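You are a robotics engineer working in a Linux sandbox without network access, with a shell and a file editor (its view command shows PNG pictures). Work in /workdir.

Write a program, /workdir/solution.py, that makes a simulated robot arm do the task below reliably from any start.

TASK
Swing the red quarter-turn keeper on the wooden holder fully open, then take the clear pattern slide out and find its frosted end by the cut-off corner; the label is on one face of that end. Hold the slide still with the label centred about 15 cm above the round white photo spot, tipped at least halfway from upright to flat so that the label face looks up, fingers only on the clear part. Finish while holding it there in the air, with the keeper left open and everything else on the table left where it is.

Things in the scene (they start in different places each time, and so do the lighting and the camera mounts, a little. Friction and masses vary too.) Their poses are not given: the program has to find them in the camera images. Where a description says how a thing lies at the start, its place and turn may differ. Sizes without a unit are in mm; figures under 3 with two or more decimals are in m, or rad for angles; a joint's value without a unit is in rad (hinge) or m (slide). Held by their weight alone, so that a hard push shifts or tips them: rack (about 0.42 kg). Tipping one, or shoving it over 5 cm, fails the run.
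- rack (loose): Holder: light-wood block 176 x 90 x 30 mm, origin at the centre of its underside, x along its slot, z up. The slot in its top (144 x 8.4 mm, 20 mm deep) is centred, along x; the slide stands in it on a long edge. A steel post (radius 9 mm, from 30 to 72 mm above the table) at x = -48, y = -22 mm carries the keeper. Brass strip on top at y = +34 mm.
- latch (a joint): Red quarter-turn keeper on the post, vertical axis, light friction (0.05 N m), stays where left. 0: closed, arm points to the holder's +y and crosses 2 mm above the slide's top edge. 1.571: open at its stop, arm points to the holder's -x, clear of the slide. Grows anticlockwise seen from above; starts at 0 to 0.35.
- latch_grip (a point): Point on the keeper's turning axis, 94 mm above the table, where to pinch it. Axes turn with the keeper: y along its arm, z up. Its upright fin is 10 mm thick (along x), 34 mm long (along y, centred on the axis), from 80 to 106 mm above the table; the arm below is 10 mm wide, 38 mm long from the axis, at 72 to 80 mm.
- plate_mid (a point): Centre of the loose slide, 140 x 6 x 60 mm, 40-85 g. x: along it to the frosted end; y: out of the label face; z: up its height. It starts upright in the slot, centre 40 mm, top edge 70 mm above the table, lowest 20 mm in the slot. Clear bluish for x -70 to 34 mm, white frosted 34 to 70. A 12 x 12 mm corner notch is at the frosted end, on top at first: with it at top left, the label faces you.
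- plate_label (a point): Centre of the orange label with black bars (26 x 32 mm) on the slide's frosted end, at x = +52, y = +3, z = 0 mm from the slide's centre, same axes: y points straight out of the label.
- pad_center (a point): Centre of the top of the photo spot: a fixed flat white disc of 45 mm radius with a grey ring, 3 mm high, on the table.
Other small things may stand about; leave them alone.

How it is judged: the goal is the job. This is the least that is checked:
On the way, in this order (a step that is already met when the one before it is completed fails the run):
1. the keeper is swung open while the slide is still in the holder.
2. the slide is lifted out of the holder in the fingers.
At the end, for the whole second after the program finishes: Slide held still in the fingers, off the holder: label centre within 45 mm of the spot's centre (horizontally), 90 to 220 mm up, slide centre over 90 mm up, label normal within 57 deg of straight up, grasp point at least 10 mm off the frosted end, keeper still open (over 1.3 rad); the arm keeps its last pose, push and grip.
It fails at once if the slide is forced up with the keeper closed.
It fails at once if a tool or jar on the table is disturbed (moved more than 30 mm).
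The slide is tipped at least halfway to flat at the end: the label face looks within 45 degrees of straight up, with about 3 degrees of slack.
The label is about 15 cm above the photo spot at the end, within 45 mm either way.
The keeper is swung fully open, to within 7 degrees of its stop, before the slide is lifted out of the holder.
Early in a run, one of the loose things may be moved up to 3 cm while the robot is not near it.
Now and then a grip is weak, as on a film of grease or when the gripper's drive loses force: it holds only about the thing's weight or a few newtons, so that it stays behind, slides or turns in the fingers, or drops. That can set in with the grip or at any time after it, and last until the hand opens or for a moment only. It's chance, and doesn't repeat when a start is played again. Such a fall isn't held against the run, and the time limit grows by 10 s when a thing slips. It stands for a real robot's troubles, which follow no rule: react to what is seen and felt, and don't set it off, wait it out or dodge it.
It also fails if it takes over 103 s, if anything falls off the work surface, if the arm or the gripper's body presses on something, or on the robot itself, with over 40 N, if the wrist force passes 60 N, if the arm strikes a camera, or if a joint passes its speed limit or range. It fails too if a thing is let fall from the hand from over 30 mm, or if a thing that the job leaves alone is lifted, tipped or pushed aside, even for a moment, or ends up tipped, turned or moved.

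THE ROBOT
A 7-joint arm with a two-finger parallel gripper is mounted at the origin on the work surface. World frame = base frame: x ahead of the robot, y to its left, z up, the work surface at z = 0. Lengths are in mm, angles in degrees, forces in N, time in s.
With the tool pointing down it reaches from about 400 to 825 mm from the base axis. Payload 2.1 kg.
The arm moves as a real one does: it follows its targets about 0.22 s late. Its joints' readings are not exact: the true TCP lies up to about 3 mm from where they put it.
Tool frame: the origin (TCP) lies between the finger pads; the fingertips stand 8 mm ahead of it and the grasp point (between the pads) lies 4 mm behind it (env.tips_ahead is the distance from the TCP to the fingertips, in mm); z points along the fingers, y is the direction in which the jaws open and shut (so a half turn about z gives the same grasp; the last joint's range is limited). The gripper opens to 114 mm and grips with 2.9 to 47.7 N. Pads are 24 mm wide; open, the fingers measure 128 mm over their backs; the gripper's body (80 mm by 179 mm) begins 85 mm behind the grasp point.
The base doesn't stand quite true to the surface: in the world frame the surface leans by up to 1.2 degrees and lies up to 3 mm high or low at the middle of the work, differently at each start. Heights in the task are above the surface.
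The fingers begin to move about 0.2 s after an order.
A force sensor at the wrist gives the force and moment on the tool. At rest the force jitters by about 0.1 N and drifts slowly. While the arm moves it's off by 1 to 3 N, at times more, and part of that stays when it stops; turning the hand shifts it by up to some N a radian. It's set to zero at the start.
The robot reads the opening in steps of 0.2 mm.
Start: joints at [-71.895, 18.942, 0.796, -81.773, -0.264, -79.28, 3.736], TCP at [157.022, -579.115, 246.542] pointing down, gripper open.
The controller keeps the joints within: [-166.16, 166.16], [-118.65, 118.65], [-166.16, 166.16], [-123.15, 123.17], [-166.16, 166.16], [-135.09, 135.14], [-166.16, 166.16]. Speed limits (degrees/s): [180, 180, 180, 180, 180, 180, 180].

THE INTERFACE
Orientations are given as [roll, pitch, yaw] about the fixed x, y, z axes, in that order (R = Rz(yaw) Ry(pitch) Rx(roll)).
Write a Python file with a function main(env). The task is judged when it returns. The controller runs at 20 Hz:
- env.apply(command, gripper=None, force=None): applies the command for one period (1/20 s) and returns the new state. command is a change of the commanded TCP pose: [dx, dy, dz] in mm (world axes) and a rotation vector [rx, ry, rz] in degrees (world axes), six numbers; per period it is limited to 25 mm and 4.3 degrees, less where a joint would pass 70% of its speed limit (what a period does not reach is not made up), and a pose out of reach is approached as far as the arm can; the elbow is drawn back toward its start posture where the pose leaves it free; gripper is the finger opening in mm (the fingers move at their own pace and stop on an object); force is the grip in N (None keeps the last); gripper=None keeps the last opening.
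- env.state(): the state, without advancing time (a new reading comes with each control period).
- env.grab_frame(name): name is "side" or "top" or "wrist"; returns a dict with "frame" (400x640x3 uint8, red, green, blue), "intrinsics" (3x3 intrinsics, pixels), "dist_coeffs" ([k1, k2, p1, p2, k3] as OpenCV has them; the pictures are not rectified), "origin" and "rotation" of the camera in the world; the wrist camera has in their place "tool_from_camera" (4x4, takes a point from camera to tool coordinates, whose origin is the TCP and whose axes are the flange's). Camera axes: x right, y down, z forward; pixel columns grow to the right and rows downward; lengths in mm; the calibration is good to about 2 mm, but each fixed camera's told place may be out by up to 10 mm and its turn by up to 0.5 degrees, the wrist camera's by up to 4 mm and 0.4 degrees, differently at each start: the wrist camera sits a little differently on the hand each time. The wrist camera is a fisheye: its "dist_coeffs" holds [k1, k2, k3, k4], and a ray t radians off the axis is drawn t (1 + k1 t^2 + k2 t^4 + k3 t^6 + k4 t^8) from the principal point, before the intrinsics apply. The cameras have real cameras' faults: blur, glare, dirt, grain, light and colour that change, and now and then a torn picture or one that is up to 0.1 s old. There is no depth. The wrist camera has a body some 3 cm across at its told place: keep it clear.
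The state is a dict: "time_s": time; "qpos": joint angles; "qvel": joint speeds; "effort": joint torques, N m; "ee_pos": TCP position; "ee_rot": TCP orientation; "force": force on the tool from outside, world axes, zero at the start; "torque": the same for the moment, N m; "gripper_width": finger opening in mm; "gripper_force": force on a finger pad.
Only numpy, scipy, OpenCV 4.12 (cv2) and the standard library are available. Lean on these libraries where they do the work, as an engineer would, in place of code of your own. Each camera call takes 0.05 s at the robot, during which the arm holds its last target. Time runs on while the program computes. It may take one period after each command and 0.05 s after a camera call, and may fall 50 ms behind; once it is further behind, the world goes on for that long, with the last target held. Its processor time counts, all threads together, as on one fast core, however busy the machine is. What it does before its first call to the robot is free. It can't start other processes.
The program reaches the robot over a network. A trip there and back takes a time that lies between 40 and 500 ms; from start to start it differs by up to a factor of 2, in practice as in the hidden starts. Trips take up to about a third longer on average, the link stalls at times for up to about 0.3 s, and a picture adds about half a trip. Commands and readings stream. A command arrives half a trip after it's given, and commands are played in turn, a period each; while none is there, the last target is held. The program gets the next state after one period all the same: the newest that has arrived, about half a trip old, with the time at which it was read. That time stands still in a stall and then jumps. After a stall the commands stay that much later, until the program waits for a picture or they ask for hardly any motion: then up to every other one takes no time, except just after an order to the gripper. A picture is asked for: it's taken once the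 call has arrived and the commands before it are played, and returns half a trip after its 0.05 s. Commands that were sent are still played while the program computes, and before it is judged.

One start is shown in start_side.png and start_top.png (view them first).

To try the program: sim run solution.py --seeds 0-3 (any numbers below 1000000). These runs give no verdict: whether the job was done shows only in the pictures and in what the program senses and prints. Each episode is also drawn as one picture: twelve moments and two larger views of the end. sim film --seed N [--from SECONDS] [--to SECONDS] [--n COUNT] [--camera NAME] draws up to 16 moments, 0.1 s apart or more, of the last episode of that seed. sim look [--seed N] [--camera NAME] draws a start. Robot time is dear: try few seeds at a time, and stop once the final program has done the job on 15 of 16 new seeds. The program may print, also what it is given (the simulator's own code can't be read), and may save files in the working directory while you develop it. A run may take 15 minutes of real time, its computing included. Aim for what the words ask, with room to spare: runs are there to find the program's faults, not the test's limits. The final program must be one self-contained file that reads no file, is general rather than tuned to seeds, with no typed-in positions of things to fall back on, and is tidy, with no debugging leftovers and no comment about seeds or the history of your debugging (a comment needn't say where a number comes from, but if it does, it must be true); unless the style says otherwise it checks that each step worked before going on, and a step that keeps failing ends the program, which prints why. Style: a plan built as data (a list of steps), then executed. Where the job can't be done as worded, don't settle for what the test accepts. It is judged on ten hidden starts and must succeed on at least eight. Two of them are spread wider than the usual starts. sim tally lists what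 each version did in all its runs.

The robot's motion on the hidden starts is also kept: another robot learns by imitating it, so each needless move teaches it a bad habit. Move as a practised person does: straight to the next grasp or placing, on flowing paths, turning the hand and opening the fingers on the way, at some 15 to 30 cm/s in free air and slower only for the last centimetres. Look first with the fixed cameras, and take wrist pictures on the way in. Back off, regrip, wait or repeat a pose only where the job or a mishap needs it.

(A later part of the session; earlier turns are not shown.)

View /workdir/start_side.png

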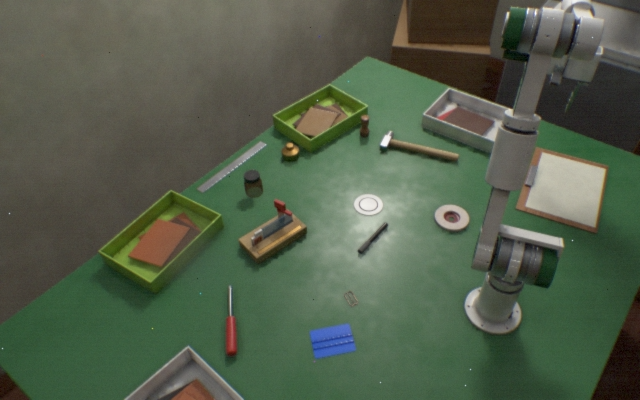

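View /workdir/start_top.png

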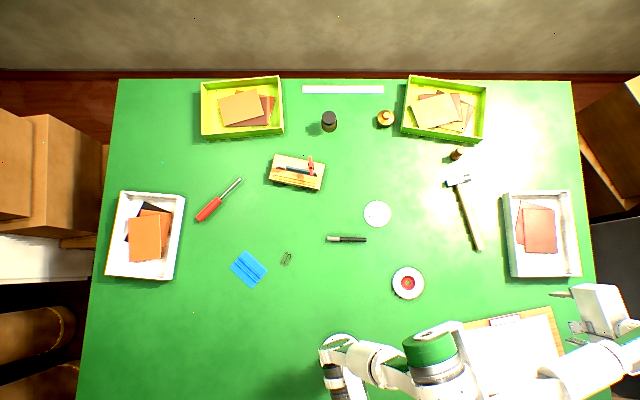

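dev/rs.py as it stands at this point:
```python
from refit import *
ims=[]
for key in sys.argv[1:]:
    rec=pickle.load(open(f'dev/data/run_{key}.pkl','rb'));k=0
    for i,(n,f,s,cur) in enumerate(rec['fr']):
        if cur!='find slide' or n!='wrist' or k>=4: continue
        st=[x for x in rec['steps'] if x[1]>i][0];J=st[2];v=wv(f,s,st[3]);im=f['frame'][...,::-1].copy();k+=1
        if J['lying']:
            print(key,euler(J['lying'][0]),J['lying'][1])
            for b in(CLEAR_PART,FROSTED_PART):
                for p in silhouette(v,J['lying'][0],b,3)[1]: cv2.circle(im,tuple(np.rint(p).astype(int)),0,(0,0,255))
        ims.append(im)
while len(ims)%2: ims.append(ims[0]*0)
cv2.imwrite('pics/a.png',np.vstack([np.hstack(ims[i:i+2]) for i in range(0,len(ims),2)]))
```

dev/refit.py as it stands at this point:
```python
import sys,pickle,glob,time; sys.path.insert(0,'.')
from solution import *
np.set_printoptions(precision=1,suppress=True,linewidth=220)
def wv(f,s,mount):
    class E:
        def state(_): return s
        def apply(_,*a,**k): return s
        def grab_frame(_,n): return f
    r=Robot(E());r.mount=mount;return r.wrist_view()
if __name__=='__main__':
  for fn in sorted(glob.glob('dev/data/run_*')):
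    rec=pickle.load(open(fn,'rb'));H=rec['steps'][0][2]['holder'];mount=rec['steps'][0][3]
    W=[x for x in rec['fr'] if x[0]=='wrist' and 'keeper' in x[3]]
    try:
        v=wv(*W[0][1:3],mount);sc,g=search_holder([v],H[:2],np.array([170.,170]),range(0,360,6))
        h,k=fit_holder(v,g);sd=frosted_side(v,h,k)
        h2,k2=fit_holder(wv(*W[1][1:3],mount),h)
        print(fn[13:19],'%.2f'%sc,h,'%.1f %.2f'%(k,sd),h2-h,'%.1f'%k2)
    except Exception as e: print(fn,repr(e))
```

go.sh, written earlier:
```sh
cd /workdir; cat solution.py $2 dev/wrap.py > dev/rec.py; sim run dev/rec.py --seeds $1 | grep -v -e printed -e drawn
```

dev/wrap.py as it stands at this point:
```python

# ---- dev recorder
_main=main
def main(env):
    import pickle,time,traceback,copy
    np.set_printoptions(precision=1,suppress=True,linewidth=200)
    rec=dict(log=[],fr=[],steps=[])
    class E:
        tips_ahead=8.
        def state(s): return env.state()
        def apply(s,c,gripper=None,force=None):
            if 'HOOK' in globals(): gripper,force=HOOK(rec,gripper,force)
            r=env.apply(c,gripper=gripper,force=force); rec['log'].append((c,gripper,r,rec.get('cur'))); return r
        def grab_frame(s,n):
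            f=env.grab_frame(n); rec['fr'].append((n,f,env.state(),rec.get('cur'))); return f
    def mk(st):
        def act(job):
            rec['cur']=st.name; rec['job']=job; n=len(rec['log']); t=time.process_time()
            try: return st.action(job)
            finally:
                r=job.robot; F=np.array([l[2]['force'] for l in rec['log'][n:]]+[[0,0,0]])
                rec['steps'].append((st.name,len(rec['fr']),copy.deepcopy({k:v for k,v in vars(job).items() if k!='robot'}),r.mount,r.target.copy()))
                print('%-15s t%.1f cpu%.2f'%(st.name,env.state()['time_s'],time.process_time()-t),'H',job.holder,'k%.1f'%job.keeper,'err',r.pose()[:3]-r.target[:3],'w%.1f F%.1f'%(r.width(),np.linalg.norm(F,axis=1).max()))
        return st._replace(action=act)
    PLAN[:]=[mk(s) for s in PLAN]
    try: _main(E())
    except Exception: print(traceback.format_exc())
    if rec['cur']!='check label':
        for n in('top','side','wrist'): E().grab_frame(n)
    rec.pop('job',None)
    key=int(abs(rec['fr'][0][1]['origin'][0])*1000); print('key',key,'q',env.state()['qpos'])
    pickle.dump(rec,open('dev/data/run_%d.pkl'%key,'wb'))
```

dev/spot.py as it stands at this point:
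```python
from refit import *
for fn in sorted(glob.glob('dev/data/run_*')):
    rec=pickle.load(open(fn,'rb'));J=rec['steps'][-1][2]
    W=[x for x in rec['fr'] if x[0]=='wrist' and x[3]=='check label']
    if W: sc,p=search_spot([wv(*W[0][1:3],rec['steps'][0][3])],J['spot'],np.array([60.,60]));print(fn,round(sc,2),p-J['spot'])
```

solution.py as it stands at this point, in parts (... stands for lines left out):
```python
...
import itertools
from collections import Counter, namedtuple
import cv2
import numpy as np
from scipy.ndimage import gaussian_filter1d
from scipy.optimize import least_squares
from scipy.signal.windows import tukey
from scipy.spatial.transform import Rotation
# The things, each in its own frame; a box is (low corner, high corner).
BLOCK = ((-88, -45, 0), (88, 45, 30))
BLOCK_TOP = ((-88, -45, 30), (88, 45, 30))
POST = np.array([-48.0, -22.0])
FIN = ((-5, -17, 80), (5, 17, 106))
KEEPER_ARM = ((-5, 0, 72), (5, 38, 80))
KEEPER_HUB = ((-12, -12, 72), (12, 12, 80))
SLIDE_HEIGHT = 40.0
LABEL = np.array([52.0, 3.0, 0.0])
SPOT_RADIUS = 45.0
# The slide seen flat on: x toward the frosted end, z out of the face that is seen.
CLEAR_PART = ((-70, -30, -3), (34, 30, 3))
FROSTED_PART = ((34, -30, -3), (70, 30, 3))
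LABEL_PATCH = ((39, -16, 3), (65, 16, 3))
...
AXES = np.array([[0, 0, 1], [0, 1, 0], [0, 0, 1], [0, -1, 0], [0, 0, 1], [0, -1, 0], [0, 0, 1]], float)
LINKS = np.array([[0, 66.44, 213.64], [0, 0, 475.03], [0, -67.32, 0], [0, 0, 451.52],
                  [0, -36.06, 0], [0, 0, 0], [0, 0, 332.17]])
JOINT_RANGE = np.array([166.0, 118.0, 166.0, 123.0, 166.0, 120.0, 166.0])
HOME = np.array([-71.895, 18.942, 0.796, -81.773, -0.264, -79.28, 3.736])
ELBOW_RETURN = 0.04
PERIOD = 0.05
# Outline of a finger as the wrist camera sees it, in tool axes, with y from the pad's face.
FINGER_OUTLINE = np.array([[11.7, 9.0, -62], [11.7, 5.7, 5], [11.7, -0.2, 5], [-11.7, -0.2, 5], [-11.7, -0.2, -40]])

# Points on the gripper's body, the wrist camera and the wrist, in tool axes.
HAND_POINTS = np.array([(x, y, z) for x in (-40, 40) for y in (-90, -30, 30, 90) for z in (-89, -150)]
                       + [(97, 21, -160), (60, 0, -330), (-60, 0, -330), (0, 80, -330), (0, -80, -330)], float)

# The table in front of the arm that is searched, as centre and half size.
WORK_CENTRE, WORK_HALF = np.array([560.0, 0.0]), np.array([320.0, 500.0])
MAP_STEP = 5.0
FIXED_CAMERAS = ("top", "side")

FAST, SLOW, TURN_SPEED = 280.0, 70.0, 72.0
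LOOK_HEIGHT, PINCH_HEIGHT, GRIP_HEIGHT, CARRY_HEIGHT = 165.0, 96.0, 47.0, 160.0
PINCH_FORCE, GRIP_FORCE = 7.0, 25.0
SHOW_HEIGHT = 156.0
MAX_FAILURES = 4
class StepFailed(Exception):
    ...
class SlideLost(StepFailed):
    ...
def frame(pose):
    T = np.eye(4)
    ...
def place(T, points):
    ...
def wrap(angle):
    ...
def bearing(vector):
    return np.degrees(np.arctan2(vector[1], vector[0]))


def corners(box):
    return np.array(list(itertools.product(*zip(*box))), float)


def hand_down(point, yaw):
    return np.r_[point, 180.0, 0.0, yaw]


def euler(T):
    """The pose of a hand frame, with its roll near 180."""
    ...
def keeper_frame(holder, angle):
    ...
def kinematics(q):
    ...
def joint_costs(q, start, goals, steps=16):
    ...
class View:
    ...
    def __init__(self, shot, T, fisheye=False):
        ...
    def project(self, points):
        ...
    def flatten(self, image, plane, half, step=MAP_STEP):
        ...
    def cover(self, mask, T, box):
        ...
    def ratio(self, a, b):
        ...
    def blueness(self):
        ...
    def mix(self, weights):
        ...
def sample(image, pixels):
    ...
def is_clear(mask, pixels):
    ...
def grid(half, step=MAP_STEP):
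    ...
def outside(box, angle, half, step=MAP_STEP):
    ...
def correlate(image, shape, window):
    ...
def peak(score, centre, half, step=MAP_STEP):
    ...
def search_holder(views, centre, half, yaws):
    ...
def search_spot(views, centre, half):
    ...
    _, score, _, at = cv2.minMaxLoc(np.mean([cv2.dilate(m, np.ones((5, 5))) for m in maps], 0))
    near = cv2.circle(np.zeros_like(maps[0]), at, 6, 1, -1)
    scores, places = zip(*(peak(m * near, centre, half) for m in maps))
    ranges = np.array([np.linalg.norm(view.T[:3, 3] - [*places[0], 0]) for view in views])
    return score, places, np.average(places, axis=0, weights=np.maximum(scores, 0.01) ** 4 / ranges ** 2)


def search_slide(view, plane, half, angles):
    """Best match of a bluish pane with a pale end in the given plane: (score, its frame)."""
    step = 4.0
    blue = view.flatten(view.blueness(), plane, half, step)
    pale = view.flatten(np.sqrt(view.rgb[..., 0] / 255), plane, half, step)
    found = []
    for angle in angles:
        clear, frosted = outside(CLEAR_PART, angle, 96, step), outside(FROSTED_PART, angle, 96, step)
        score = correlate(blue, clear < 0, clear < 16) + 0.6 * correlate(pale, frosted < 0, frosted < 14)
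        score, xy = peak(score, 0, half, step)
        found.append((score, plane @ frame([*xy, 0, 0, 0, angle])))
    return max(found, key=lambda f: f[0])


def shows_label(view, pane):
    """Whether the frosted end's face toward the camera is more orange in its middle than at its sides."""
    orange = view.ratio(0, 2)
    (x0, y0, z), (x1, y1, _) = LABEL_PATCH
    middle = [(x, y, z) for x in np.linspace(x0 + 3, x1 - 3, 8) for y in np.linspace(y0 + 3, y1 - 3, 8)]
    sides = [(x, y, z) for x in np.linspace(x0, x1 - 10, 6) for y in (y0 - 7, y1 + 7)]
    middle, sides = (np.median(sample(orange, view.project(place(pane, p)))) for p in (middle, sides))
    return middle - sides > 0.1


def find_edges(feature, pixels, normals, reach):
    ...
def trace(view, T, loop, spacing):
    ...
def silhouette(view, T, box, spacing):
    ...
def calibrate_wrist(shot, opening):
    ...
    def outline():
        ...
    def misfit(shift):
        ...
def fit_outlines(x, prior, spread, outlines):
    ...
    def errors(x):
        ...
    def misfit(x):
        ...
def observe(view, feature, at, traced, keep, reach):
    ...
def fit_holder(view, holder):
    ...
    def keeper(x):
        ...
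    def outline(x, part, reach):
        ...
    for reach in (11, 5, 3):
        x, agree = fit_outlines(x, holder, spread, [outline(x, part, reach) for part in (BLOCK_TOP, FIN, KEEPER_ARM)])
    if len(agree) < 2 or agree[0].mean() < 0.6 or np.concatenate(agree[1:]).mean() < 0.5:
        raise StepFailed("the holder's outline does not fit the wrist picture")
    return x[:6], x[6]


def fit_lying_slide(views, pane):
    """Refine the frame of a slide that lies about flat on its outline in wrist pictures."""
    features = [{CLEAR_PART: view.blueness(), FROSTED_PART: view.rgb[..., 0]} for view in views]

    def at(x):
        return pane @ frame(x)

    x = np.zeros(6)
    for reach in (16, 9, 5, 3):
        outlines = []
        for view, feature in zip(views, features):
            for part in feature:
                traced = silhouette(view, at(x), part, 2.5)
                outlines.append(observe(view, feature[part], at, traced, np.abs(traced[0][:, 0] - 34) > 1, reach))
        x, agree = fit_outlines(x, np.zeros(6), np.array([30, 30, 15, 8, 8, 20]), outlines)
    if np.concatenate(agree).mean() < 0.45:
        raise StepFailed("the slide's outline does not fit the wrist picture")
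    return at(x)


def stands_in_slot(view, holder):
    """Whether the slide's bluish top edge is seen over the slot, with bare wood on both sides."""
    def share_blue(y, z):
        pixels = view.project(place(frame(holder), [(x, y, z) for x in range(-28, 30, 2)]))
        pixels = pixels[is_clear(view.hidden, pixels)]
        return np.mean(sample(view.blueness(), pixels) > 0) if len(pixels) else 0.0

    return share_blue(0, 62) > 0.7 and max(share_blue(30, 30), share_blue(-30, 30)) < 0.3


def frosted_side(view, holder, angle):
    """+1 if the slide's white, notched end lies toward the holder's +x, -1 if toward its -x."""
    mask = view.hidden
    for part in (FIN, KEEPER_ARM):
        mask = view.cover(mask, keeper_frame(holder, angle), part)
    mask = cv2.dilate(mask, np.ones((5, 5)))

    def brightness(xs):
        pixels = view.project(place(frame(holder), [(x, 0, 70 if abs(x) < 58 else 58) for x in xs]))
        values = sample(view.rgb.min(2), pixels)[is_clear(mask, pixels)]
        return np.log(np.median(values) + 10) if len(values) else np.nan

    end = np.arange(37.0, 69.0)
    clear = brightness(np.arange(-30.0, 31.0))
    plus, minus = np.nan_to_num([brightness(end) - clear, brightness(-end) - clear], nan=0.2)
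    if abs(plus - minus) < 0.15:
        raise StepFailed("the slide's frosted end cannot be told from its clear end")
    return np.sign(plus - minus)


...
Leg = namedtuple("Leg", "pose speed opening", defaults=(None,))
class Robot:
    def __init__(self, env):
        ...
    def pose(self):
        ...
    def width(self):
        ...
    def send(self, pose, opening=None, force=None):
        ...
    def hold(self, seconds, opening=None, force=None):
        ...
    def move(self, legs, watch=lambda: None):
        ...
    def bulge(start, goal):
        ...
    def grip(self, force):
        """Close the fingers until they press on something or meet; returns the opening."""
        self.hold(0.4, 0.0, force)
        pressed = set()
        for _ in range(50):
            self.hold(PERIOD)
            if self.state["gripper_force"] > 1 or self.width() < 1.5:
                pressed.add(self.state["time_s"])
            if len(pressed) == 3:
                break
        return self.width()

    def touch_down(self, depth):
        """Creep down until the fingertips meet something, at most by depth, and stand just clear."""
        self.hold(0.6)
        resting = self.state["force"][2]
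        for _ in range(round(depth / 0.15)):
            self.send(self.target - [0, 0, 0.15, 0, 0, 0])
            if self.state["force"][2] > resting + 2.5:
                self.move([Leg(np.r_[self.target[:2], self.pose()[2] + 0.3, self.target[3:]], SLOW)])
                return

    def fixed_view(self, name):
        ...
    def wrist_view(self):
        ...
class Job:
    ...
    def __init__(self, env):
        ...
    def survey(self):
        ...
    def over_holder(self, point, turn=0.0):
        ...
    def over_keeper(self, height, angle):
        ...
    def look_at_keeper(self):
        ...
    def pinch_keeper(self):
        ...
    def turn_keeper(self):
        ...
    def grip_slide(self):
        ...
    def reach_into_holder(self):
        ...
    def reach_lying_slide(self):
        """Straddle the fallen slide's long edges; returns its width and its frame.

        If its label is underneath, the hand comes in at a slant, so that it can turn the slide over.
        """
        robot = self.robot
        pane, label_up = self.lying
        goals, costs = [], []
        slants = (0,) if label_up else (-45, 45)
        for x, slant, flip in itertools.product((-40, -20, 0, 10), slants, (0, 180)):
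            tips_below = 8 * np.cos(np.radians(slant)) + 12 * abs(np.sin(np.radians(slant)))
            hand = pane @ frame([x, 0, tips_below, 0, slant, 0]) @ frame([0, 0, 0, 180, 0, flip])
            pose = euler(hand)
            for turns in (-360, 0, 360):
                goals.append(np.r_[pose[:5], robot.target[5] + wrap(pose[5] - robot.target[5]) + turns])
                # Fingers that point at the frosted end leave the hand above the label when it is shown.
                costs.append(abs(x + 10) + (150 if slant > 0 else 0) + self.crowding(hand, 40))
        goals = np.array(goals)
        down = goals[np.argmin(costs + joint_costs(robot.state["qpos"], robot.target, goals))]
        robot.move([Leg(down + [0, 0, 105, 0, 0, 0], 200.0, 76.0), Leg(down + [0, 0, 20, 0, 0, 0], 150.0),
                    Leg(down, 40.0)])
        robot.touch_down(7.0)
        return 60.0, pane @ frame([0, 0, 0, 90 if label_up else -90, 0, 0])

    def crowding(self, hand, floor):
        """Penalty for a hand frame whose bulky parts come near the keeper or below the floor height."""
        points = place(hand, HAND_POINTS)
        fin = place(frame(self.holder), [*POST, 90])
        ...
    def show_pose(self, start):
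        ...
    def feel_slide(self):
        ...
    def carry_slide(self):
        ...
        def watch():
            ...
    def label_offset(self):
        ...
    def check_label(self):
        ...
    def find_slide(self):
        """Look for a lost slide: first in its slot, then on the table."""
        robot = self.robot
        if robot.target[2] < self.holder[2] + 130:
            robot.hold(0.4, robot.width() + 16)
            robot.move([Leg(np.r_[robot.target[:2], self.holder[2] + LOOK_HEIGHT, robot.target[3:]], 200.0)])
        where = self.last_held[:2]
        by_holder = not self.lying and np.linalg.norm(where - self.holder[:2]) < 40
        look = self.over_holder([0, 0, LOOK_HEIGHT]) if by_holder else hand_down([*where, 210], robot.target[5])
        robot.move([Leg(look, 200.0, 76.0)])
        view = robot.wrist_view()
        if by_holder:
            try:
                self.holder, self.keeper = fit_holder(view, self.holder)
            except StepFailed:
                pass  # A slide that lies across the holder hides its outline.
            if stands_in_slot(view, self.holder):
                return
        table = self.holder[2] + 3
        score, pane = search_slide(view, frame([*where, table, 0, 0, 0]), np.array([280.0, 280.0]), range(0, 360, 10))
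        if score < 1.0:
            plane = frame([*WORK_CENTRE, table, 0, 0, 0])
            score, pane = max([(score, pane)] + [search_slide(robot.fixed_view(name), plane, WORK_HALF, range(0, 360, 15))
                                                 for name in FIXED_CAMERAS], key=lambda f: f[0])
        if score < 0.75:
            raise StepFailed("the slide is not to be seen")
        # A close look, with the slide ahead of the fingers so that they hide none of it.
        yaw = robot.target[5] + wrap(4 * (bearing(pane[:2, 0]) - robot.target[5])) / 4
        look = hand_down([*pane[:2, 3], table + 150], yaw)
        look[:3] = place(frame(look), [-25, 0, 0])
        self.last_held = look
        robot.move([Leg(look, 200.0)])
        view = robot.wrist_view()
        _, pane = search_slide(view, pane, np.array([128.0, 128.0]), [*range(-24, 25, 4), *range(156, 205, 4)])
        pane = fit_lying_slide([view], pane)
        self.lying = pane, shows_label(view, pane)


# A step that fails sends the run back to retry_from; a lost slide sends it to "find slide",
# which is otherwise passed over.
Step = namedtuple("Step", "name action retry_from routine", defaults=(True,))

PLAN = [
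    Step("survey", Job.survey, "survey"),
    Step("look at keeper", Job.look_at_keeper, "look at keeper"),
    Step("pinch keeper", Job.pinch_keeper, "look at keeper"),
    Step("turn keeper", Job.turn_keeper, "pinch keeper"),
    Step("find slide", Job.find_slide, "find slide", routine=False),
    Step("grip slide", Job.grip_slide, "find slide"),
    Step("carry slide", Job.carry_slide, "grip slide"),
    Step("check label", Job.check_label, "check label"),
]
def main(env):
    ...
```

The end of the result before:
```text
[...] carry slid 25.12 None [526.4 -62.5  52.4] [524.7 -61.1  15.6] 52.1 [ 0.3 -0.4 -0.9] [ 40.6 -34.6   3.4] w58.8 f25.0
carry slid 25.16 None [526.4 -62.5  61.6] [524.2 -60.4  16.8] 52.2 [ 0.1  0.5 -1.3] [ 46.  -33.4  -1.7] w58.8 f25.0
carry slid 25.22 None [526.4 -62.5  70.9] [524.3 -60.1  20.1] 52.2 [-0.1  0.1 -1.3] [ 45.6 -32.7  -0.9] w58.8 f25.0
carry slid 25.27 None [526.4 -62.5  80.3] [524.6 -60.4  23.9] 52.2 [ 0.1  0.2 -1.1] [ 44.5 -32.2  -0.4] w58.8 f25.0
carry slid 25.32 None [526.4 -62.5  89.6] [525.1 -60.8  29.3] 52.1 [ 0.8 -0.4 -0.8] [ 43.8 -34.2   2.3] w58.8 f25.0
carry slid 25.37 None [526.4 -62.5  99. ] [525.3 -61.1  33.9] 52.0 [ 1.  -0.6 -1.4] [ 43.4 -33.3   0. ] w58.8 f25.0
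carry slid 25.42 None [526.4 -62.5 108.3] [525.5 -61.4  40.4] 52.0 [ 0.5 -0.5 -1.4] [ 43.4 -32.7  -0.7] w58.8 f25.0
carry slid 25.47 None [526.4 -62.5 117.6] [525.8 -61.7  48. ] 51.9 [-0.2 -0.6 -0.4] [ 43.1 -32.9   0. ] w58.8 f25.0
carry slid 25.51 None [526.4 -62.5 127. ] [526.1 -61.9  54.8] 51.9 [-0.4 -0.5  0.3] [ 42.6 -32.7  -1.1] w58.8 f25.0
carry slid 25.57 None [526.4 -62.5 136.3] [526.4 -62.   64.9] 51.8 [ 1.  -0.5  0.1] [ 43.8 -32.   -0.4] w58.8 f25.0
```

```bash
cd /workdir; cat > dev/ed.py <<'E'
s=open('/workdir/solution.py').read()
def rep(a,b,n=1):
    global s
    assert s.count(a)>=1,a
    s=s.replace(a,b,n)
def between(a,b,new):
    global s
    i=s.index(a);j=s.index(b,i) if b else len(s)
    s=s[:i]+new+s[j:]
def save(): open('/workdir/solution.py','w').write(s)
E
cd dev; python3 - <<'E'
from ed import *
rep('''        for _ in range(50):
            self.hold(PERIOD)
            if self.state["gripper_force"] > 1 or self.width() < 1.5:
                pressed.add(self.state["time_s"])
            if len(pressed) == 3:''','''        for _ in range(30):
            self.hold(PERIOD)
            if self.state["gripper_force"] > 0.7 * force or self.width() < 1.5:
                pressed.add(self.state["time_s"])
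            if len(pressed) == 2:''')
rep("round(depth / 0.15)","round(depth / 0.3)");rep("[0, 0, 0.15, 0, 0, 0]","[0, 0, 0.3, 0, 0, 0]");rep("self.pose()[2] + 0.3","self.pose()[2] + 0.7")
rep("SLIDE_HEIGHT =","OPEN_KEEPER_AND_POST = ((-86, -34, 30), (-31, -10, 106))\nSLIDE_HEIGHT =")
rep('''def hand_down(''','''def depth_inside(box, points):
    """How deep the deepest of the points lies in the box; negative if all are outside."""
    return np.minimum(points - box[0], box[1] - points).min(1).max()


def hand_down(''')
rep("# The table in front","""# Points on the two fingers when they are opened to straddle the slide's width.
FINGER_POINTS = np.array(list(itertools.product((-12, 12), (-44, -38, 38, 44), range(8, -80, -10))), float)

# The table in front""")
between("def fit_lying_slide","def stands_in_slot",'''def fit_lying_slide(view, pane):
    """Refine the frame of a slide that lies about flat: (share of its outline that fits, frame)."""
    features = {CLEAR_PART: view.blueness(), FROSTED_PART: view.rgb[..., 2]}

    def at(x):
        return pane @ frame(x)

    x = np.zeros(6)
    for reach in (14, 8, 5, 5):
        outlines = []
        for part, feature in features.items():
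            traced = silhouette(view, at(x), part, 2.5)
            outlines.append(observe(view, feature, at, traced, np.abs(traced[0][:, 0] - 34) > 1, reach))
        x, agree = fit_outlines(x, np.zeros(6), np.array([30, 30, 15, 8, 8, 20]), outlines)
    return np.concatenate(agree).mean(), at(x)


''')
between("        goals, costs = [], []\n        slants","        return 60.0",'''        goals, costs = [], []
        slants = (0,) if label_up else (-45, 45)
        for x, slant, flip in itertools.product((-45, -30, -15, 0, 10), slants, (0, 180)):
            tips_below = 8 * np.cos(np.radians(slant)) + 12 * abs(np.sin(np.radians(slant)))
            hand = pane @ frame([x, 0, tips_below, 0, slant, 0]) @ frame([0, 0, 0, 180, 0, flip])
            fingers = place(np.linalg.inv(frame(self.holder)) @ hand, FINGER_POINTS)
            if depth_inside(BLOCK, fingers) > 4 or depth_inside(OPEN_KEEPER_AND_POST, fingers) > -2:
                continue
            pose = euler(hand)
            for turns in (-360, 0, 360):
                goals.append(np.r_[pose[:5], robot.target[5] + wrap(pose[5] - robot.target[5]) + turns])
                # Fingers that point at the frosted end leave the hand above the label when it is shown.
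                costs.append(abs(x + 10) + (150 if slant > 0 else 0) + self.crowding(hand, 40))
        if not goals:
            raise StepFailed("the holder leaves no room for the fingers beside the fallen slide")
        goals = np.array(goals)
        down = goals[np.argmin(costs + joint_costs(robot.state["qpos"], robot.target, goals))]
        robot.move([Leg(down + [0, 0, 105, 0, 0, 0], 200.0, 76.0), Leg(down + [0, 0, 25, 0, 0, 0], 150.0),
                    Leg(down + [0, 0, 5, 0, 0, 0], 40.0)])
        robot.touch_down(12.0)
''')
between("        table = self.holder[2] + 3\n","\n\n# A step that",'''        score, pane = self.search_lying(view, where, np.array([280.0, 280.0]), range(0, 360, 10))
        if score < 0.95:
            score, pane = max([(score, pane)] + [self.search_lying(robot.fixed_view(name), WORK_CENTRE, WORK_HALF,
                                                                   range(0, 360, 15)) for name in FIXED_CAMERAS],
                              key=lambda f: f[0])
        if score < 0.75:
            raise StepFailed("the slide is not to be seen")
        # A close look, with the slide ahead of the fingers so that they hide none of it.
        along = bearing(pane[:2, 0])
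        look = hand_down([*pane[:2, 3], self.holder[2] + LOOK_HEIGHT], robot.target[5] + wrap(4 * (along - robot.target[5])) / 4)
        look[:3] = place(frame(look), [-30, 0, 0])
        self.last_held = look
        robot.move([Leg(look, 200.0)])
        view = robot.wrist_view()
        angles = along + np.r_[-24:25:4, 156:205:4]
        fits = [fit_lying_slide(view, search_slide(view, plane, np.array([128.0, 128.0]), angles)[1])
                for plane in self.resting_planes(pane[:2, 3])]
        share, pane = max(fits, key=lambda f: f[0])
        if share < 0.6:
            raise StepFailed("the slide's outline does not fit the wrist picture")
        self.lying = pane, shows_label(view, pane)

    def resting_planes(self, where):
        """Where a flat slide may lie: on the table and, near the holder, against it or on it."""
        near = np.linalg.norm(where - self.holder[:2]) < 150
        return [frame([*where, self.holder[2] + z, 0, 0, 0]) for z in ((3, 18, 33) if near else (3,))]

    def search_lying(self, view, where, half, angles):
        return max((search_slide(view, plane, half, angles) for plane in self.resting_planes(where)[::2]),
                   key=lambda f: f[0])
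''')
save()
E
cd ..; python3 - <<'E'
s=open('dev/wrap.py').read()
s=s.replace("                print('%-15s","                pickle.dump({k:v for k,v in rec.items() if k!='job'},open('dev/data/run_%d.pkl'%int(abs(rec['fr'][0][1]['origin'][0])*1000),'wb')) if st.name=='find slide' else 0\n                print('%-15s")
open('dev/wrap.py','w').write(s)
E
sed -i 's/N={.*/N={298527:14,258847:18,264060:6}.get(key,10+key%9)/' dev/hook.py
bash dev/go.sh 4,10,13,14 dev/hook.py
```

```text
seed 4: ran (36.61 s, 3.1 s of it while the program computed)
  peaks (forces smoothed over 0.04 s; joint_speed as a share of its limit): {'wrist_N': 9.92, 'joint_speed': 0.37}
    survey          t1.2 cpu0.28 H [ 515. -225.    0.    0.    0.  195.] k10.0 err [ 0.9 -0.6 -2.6] w113.6 F0.0
    look at keeper  t4.7 cpu0.32 H [ 522.4 -232.9    2.9    0.    -0.4  192.9] k9.3 err [-1.  -2.4  0. ] w40.1 F1.6
    pinch keeper    t6.3 cpu0.05 H [ 522.4 -232.9    2.9    0.    -0.4  192.9] k9.3 err [ 0.5 -0.6  0.2] w10.0 F2.8
    turn keeper     t8.8 cpu0.12 H [ 521.4 -232.1    2.9    0.1   -0.5  194.5] k89.9 err [-2.4 -0.1 -0.6] w51.8 F9.1
    grip slide      t10.6 cpu0.05 H [ 521.4 -232.1    2.9    0.1   -0.5  194.5] k89.9 err [ 0.1 -0.6  0.3] w5.8 F2.4
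    drop at 18
    carry slide     t12.5 cpu0.09 H [ 521.4 -232.1    2.9    0.1   -0.5  194.5] k89.9 err [ -2.6 -86.    2.7] w0.5 F5.2
    'carry slide' failed: the slide slipped out of the fingers. Going on with 'find slide'.
    find slide      t19.4 cpu1.89 H [ 521.4 -232.1    2.9    0.1   -0.5  194.5] k89.9 err [0.2 0.5 0.2] w76.0 F2.6
    'find slide' failed: the slide's outline does not fit the wrist picture. Going on with 'find slide'.
    find slide      t25.9 cpu2.27 H [ 521.4 -232.1    2.9    0.1   -0.5  194.5] k89.9 err [-0.2 -0.1  0.1] w76.0 F2.2
    grip slide      t30.3 cpu0.15 H [ 521.4 -232.1    2.9    0.1   -0.5  194.5] k89.9 err [ 1.   4.2 -1.1] w59.6 F9.8
    carry slide     t33.9 cpu0.15 H [ 521.4 -232.1    2.9    0.1   -0.5  194.5] k89.9 err [ -2.9 -59.9   0.1] w59.6 F9.2
    check label     t35.2 cpu0.35 H [ 521.4 -232.1    2.9    0.1   -0.5  194.5] k89.9 err [-0.4 -0.4 -0. ] w59.6 F2.8
    Done: the keeper is open and the label is held face up over the photo spot.
    key 258847 q [ 25.3  22.1  13.5 -88.2  -5.3 -70.5  -6.2]
seed 10: ran (19.26 s, 0.33 s of it while the program computed)
  peaks (forces smoothed over 0.04 s; joint_speed as a share of its limit): {'wrist_N': 9.1, 'joint_speed': 0.64}
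    survey          t1.6 cpu0.32 H [ 435. -230.    0.    0.    0.  225.] k10.0 err [ 0.3  1.5 -2. ] w113.6 F0.0
    look at keeper  t4.8 cpu0.33 H [ 439.2 -235.3   -0.2   -0.1   -0.1  227.9] k10.7 err [-0.4 -0.4 -0. ] w40.1 F2.2
    pinch keeper    t6.6 cpu0.05 H [ 439.2 -235.3   -0.2   -0.1   -0.1  227.9] k10.7 err [-0.7 -0.5  0. ] w10.0 F4.3
    turn keeper     t9.3 cpu0.13 H [ 435.7 -238.8   -2.6   -0.6   -0.2  228.4] k90.5 err [-1.4  1.4 -0.5] w51.9 F9.4
    grip slide      t11.2 cpu0.05 H [ 435.7 -238.8   -2.6   -0.6   -0.2  228.4] k90.5 err [ 0.3 -0.2  0.4] w5.8 F3.0
    carry slide     t11.9 cpu0.04 H [ 435.7 -238.8   -2.6   -0.6   -0.2  228.4] k90.5 err [-1.   0.3  2.7] w6.0 F3.6
    'carry slide' failed: the grip went slack before the slide was lifted. Going on with 'grip slide'.
    drop at 14
    grip slide      t13.4 cpu0.05 H [ 435.7 -238.8   -2.6   -0.6   -0.2  228.4] k90.5 err [-0.4  0.2 -0.3] w5.8 F1.9
    carry slide     t16.3 cpu0.12 H [ 435.7 -238.8   -2.6   -0.6   -0.2  228.4] k90.5 err [-49.3 -96.1   2.1] w5.8 F2.6
    check label     t17.8 cpu0.12 H [ 435.7 -238.8   -2.6   -0.6   -0.2  228.4] k90.5 err [ 0. -0. -0.] w5.8 F1.1
    Done: the keeper is open and the label is held face up over the photo spot.
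    key 298527 q [  36.4   53.2   -0.6  -68.3  -48.6 -105.5   45.4]
seed 13: ran (39.2 s, 7.53 s of it while the program computed)
  peaks (forces smoothed over 0.04 s; joint_speed as a share of its limit): {'wrist_N': 8.24, 'joint_speed': 0.53}
    survey          t1.3 cpu0.28 H [ 540. -120.    0.    0.    0.  300.] k10.0 err [ 0.2  1.7 -2. ] w113.6 F0.0
    look at keeper  t4.8 cpu0.34 H [ 538.1 -124.    -2.8   -0.2    0.3  297.4] k1.0 err [-2.1 -0.2  0.2] w40.1 F2.5
    pinch keeper    t6.4 cpu0.05 H [ 538.1 -124.    -2.8   -0.2    0.3  297.4] k1.0 err [ 0.3 -0.2  0.3] w10.0 F3.4
    turn keeper     t9.2 cpu0.13 H [ 538.6 -123.3   -0.7   -0.4    0.3  298.3] k89.1 err [-1.2  0.2 -0.7] w51.8 F9.1
    grip slide      t11.1 cpu0.05 H [ 538.6 -123.3   -0.7   -0.4    0.3  298.3] k89.1 err [0.2 0.6 0.5] w5.8 F1.9
    drop at 14
    carry slide     t12.8 cpu0.08 H [ 538.6 -123.3   -0.7   -0.4    0.3  298.3] k89.1 err [ 18.6 -81.5   2.7] w0.5 F6.5
    'carry slide' failed: the slide slipped out of the fingers. Going on with 'find slide'.
    find slide      t21.5 cpu2.86 H [ 537.3 -124.9   -1.6   -0.8    0.3  298.1] k89.2 err [-1.  -0.5  0.2] w76.0 F2.4
    'find slide' failed: the slide's outline does not fit the wrist picture. Going on with 'find slide'.
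    find slide      t26.7 cpu2.60 H [ 537.3 -124.9   -1.6   -0.8    0.3  298.1] k89.2 err [  1.1  -2.2 -14.4] w76.0 F1.4
    'find slide' failed: the slide's outline does not fit the wrist picture. Going on with 'find slide'.
    find slide      t31.5 cpu2.76 H [ 537.3 -124.9   -1.6   -0.8    0.3  298.1] k89.2 err [  0.9  -2.2 -15.9] w76.0 F1.2
    'find slide' failed: the slide's outline does not fit the wrist picture. Going on with 'find slide'.
    find slide      t36.4 cpu3.21 H [ 537.3 -124.9   -1.6   -0.8    0.3  298.1] k89.2 err [  0.9  -2.3 -15.9] w76.0 F1.7
    Stopped: 'find slide' keeps failing: the slide's outline does not fit the wrist picture.
    key 293197 q [ 18.1  59.9  28.9 -25.6 -25.  -97.3 120. ]
seed 14: ran (21.52 s, 0.35 s of it while the program computed)
  peaks (forces smoothed over 0.04 s; joint_speed as a share of its limit): {'wrist_N': 7.67, 'joint_speed': 0.36}
    survey          t1.2 cpu0.31 H [470. 255.   0.   0.   0. 150.] k10.0 err [ 2.2  2.1 -4.5] w113.6 F0.0
    look at keeper  t5.8 cpu0.41 H [480.  249.2  -2.7   0.    0.3 146.2] k11.9 err [ 0.6 -3.4 -0. ] w40.1 F1.9
    pinch keeper    t7.4 cpu0.05 H [480.  249.2  -2.7   0.    0.3 146.2] k11.9 err [-0.7  0.1 -0.1] w10.0 F3.3
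    turn keeper     t9.9 cpu0.13 H [481.4 248.1  -2.1   0.    0.3 150.2] k87.4 err [ 0.1 -0.6 -0.3] w51.6 F7.9
    grip slide      t11.7 cpu0.04 H [481.4 248.1  -2.1   0.    0.3 150.2] k87.4 err [-0.2 -0.4  0.1] w5.8 F3.0
    drop at 6
    carry slide     t13.0 cpu0.06 H [481.4 248.1  -2.1   0.    0.3 150.2] k87.4 err [-9.1 67.9 -9.2] w0.5 F4.3
    'carry slide' failed: the slide slipped out of the fingers. Going on with 'find slide'.
    find slide      t14.2 cpu0.10 H [482.2 247.9  -2.5  -0.    0.6 150. ] k87.0 err [ 0.2 -0.1 -0.1] w76.0 F1.6
    grip slide      t16.2 cpu0.04 H [482.2 247.9  -2.5  -0.    0.6 150. ] k87.0 err [-0.2 -0.4  0.5] w5.8 F1.6
    carry slide     t19.0 cpu0.09 H [482.2 247.9  -2.5  -0.    0.6 150. ] k87.0 err [-6.2 72.9  1.2] w5.8 F4.3
    check label     t20.1 cpu0.11 H [482.2 247.9  -2.5  -0.    0.6 150. ] k87.0 err [-0.  -0.2 -0. ] w5.8 F1.8
    Done: the keeper is open and the label is held face up over the photo spot.
    key 264060 q [ 24.7  43.4 -15.1 -90.7 -42.5 -90.1  47.6]
4 run
```

```bash
cd /workdir; python3 dev/rs.py 258847 293197; cp $(ls -t pics/film_*_13.png | head -1) pics/b.png
```

View /workdir/pics/a.png

View /workdir/pics/b.png

```text
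258847 [ 510.2 -231.5   33.4    0.8   -3.   165.9] True
258847 [ 510.2 -231.5   33.4    0.8   -3.   165.9] True
```

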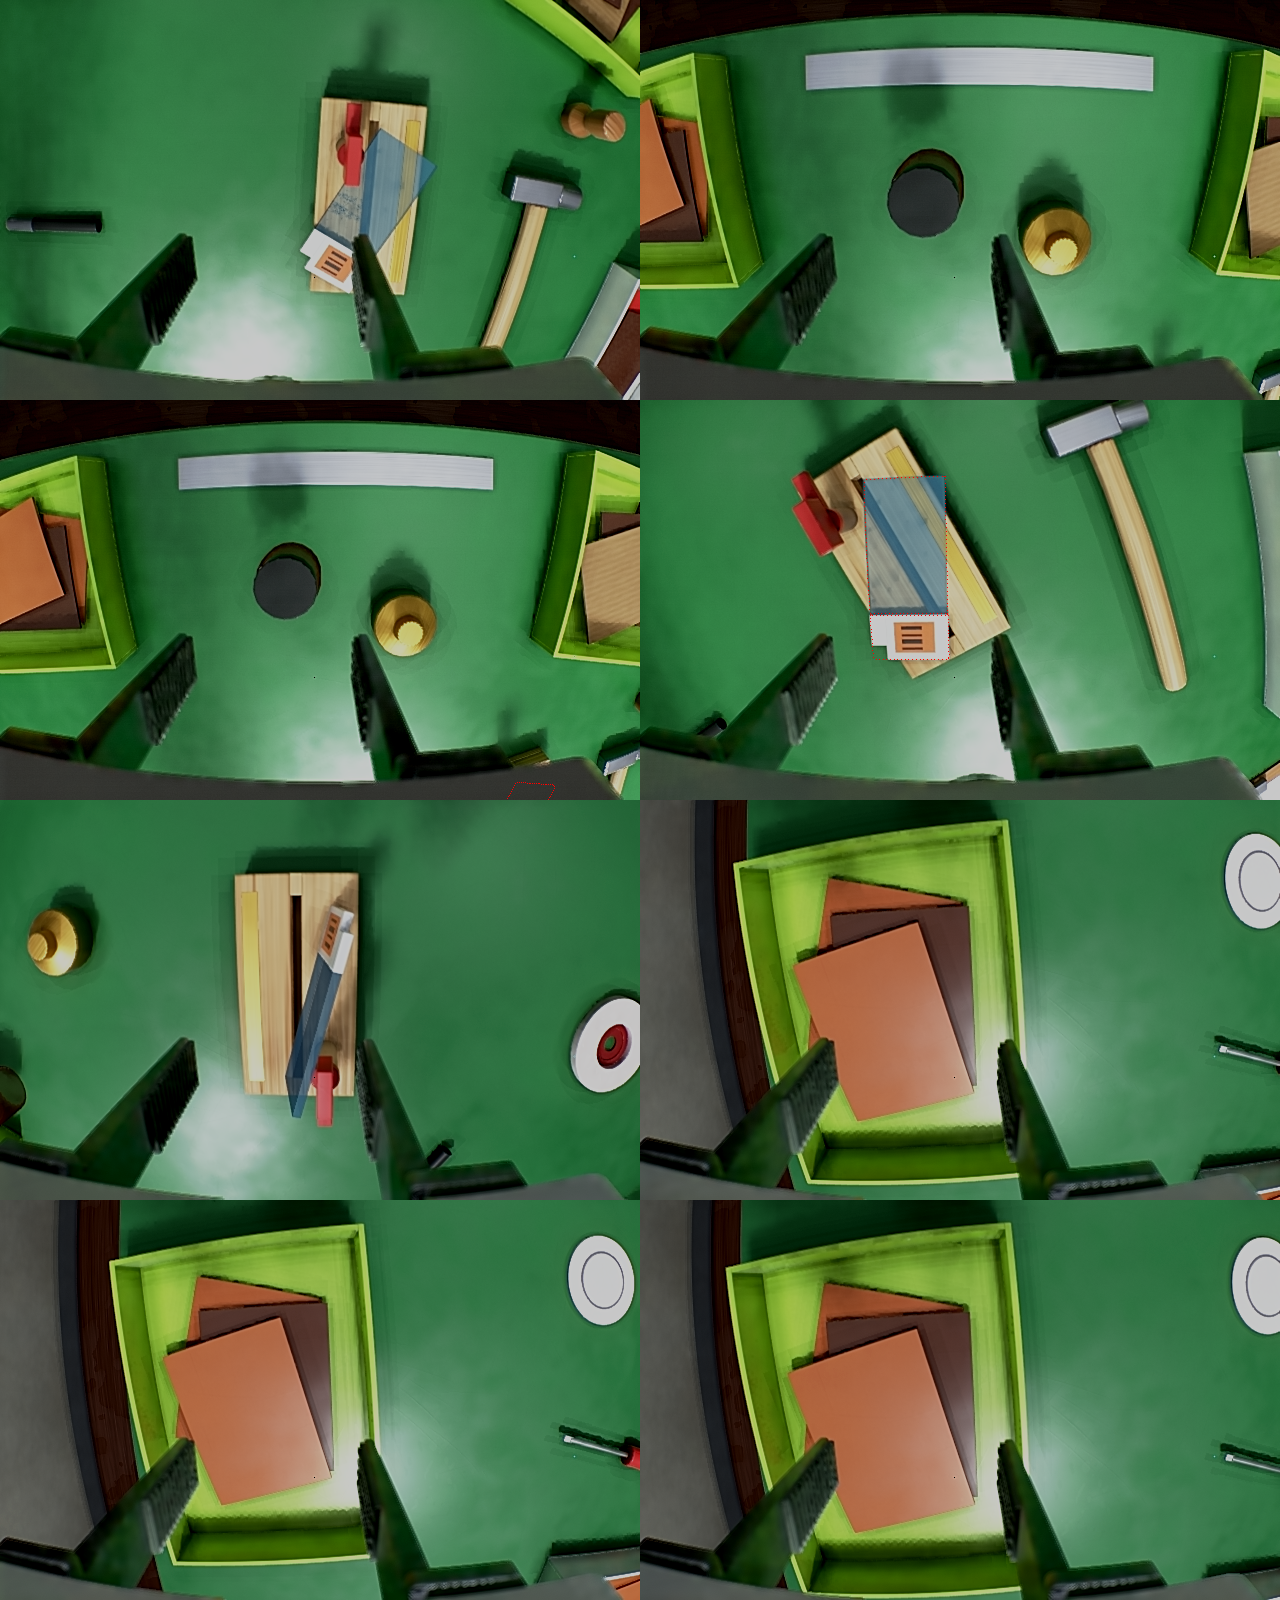

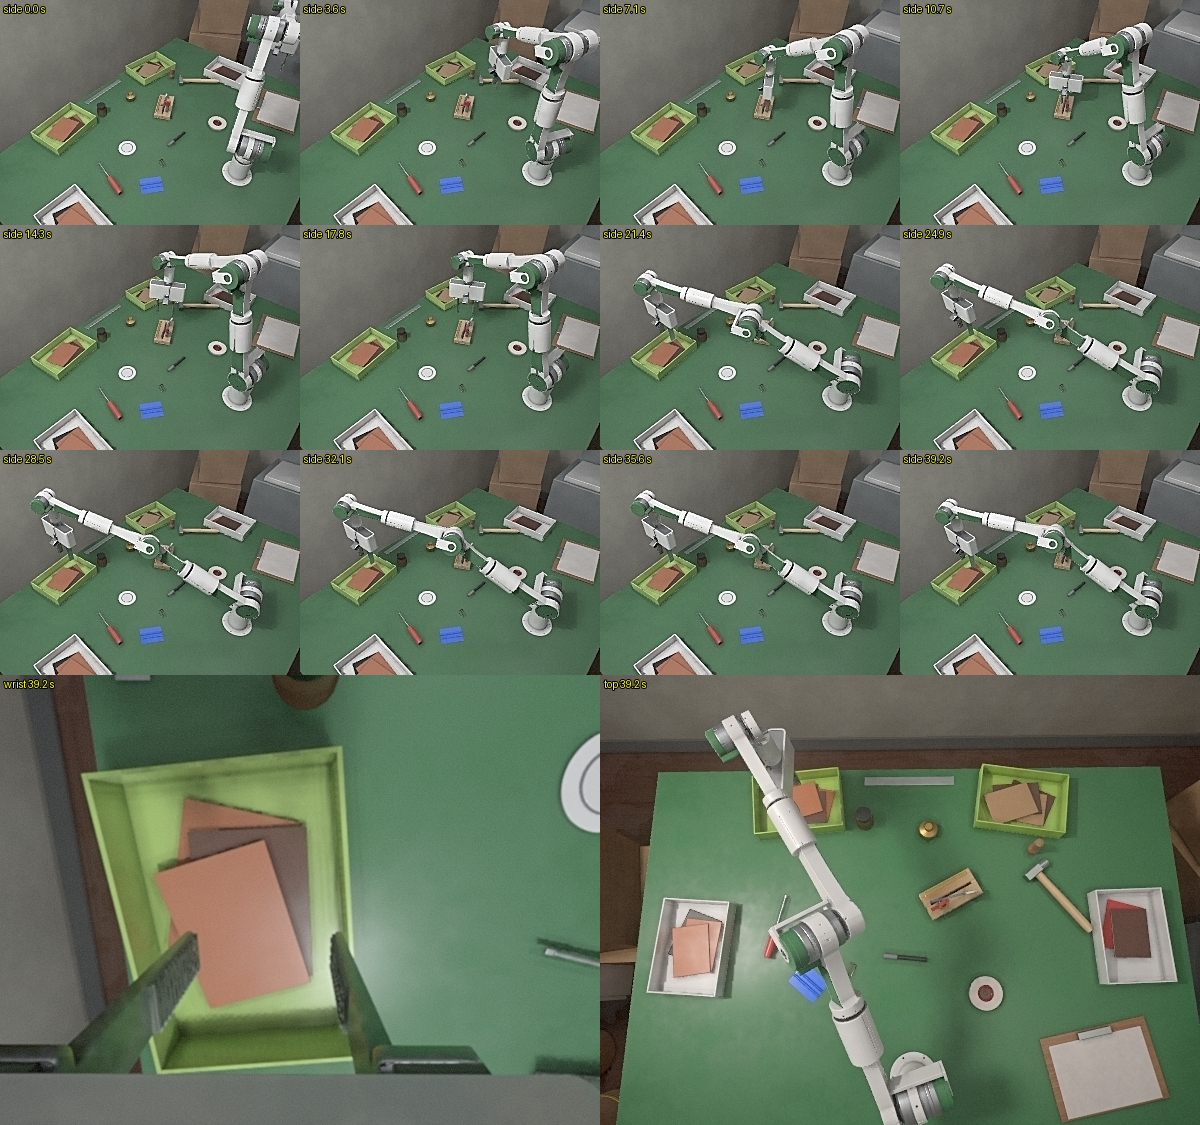

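```bash
cd /workdir/dev; python3 - <<'E'
from ed import *
between("def search_slide","def shows_label",'''def search_slide(view, plane, half, angles, breadth=1.0):
    """Best match of a bluish pane with a pale end in the given plane: (score, its frame).

    A breadth under 1 narrows the pane, for a slide that is seen nearly edge on.
    """
    step = 4.0
    blue, pale = (view.flatten(np.where(view.hidden, np.median(image[::8, ::8]), image), plane, half, step)
                  for image in (view.blueness(), np.sqrt(view.rgb[..., 0] / 255)))
    found = []
    for angle in angles:
        clear, frosted = (outside(np.multiply(part, [1, breadth, 1]), angle, 96, step)
                          for part in (CLEAR_PART, FROSTED_PART))
        score = correlate(blue, clear < 0, clear < 16) + 0.6 * correlate(pale, frosted < 0, frosted < 14)
        score, xy = peak(score, 0, half, step)
        found.append((score, plane @ frame([*xy, 0, 0, 0, angle])))
    return max(found, key=lambda f: f[0])


''')
between("def stands_in_slot","def frosted_side","")
save()
E
cd ..; cat > dev/fs.py <<'E'
from refit import *
for fn in sorted(glob.glob('dev/data/run_*'))+['dev/old/run_258847.pkl']:
    rec=pickle.load(open(fn,'rb'))
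    W=[(i,x) for i,x in enumerate(rec['fr']) if x[0]=='wrist' and x[3] in('find slide','carry slide')][:1]
    for i,(n,f,s,c) in W:
        st=[x for x in rec['steps'] if x[1]<=i][-1];H=st[2]['holder'];v=wv(f,s,st[3]);t=time.process_time();out=[]
        for z,b,hf in((3,1,220.),(33,1,130.),(62,.27,130.)):
            c=s['ee_pos'][:2] if z==3 else H[:2]
            sc,p=search_slide(v,frame([*c,H[2]+z,0,0,0]),np.array([hf,hf]),H[5]+np.arange(0,360,10 if b==1 else 6),b);D=np.linalg.inv(frame(H))@p
            out+=['| %.2f'%sc,D[:2,3],round(bearing(D[:2,0]))]
            if b==1: out+=['%.2f'%fit_lying_slide(v,p)[0]]
        print(fn[-10:-4],*out,'%.2f'%(time.process_time()-t))
E
python3 dev/fs.py
```

```text
246299 | 1.34 [373.8  44.7] -50 0.96 | 0.61 [135.   66.8] 80 0.46 | 0.65 [-32.6  79. ] -36 1.15
258847 | 0.88 [20.4 -4. ] -30 0.67 | 0.98 [ 9.5 -4.4] -30 0.73 | 0.69 [-20.3   7.5] 18 1.01
264060 | 0.76 [-60.9 -86. ] 90 0.61 | 0.72 [-62.8 -79.7] 90 0.53 | 0.81 [-1.  -2.7] -6 1.16
293197 | 0.72 [-117.4   69.4] -40 0.36 | 0.70 [-109.6   20.2] -80 0.34 | 0.89 [ -7.1 -17.2] -18 1.13
258847 | 0.75 [128.9  65.9] 90 0.63 | 0.87 [119.3  21.7] 170 0.52 | 0.71 [101.9 -81. ] 156 1.18
```

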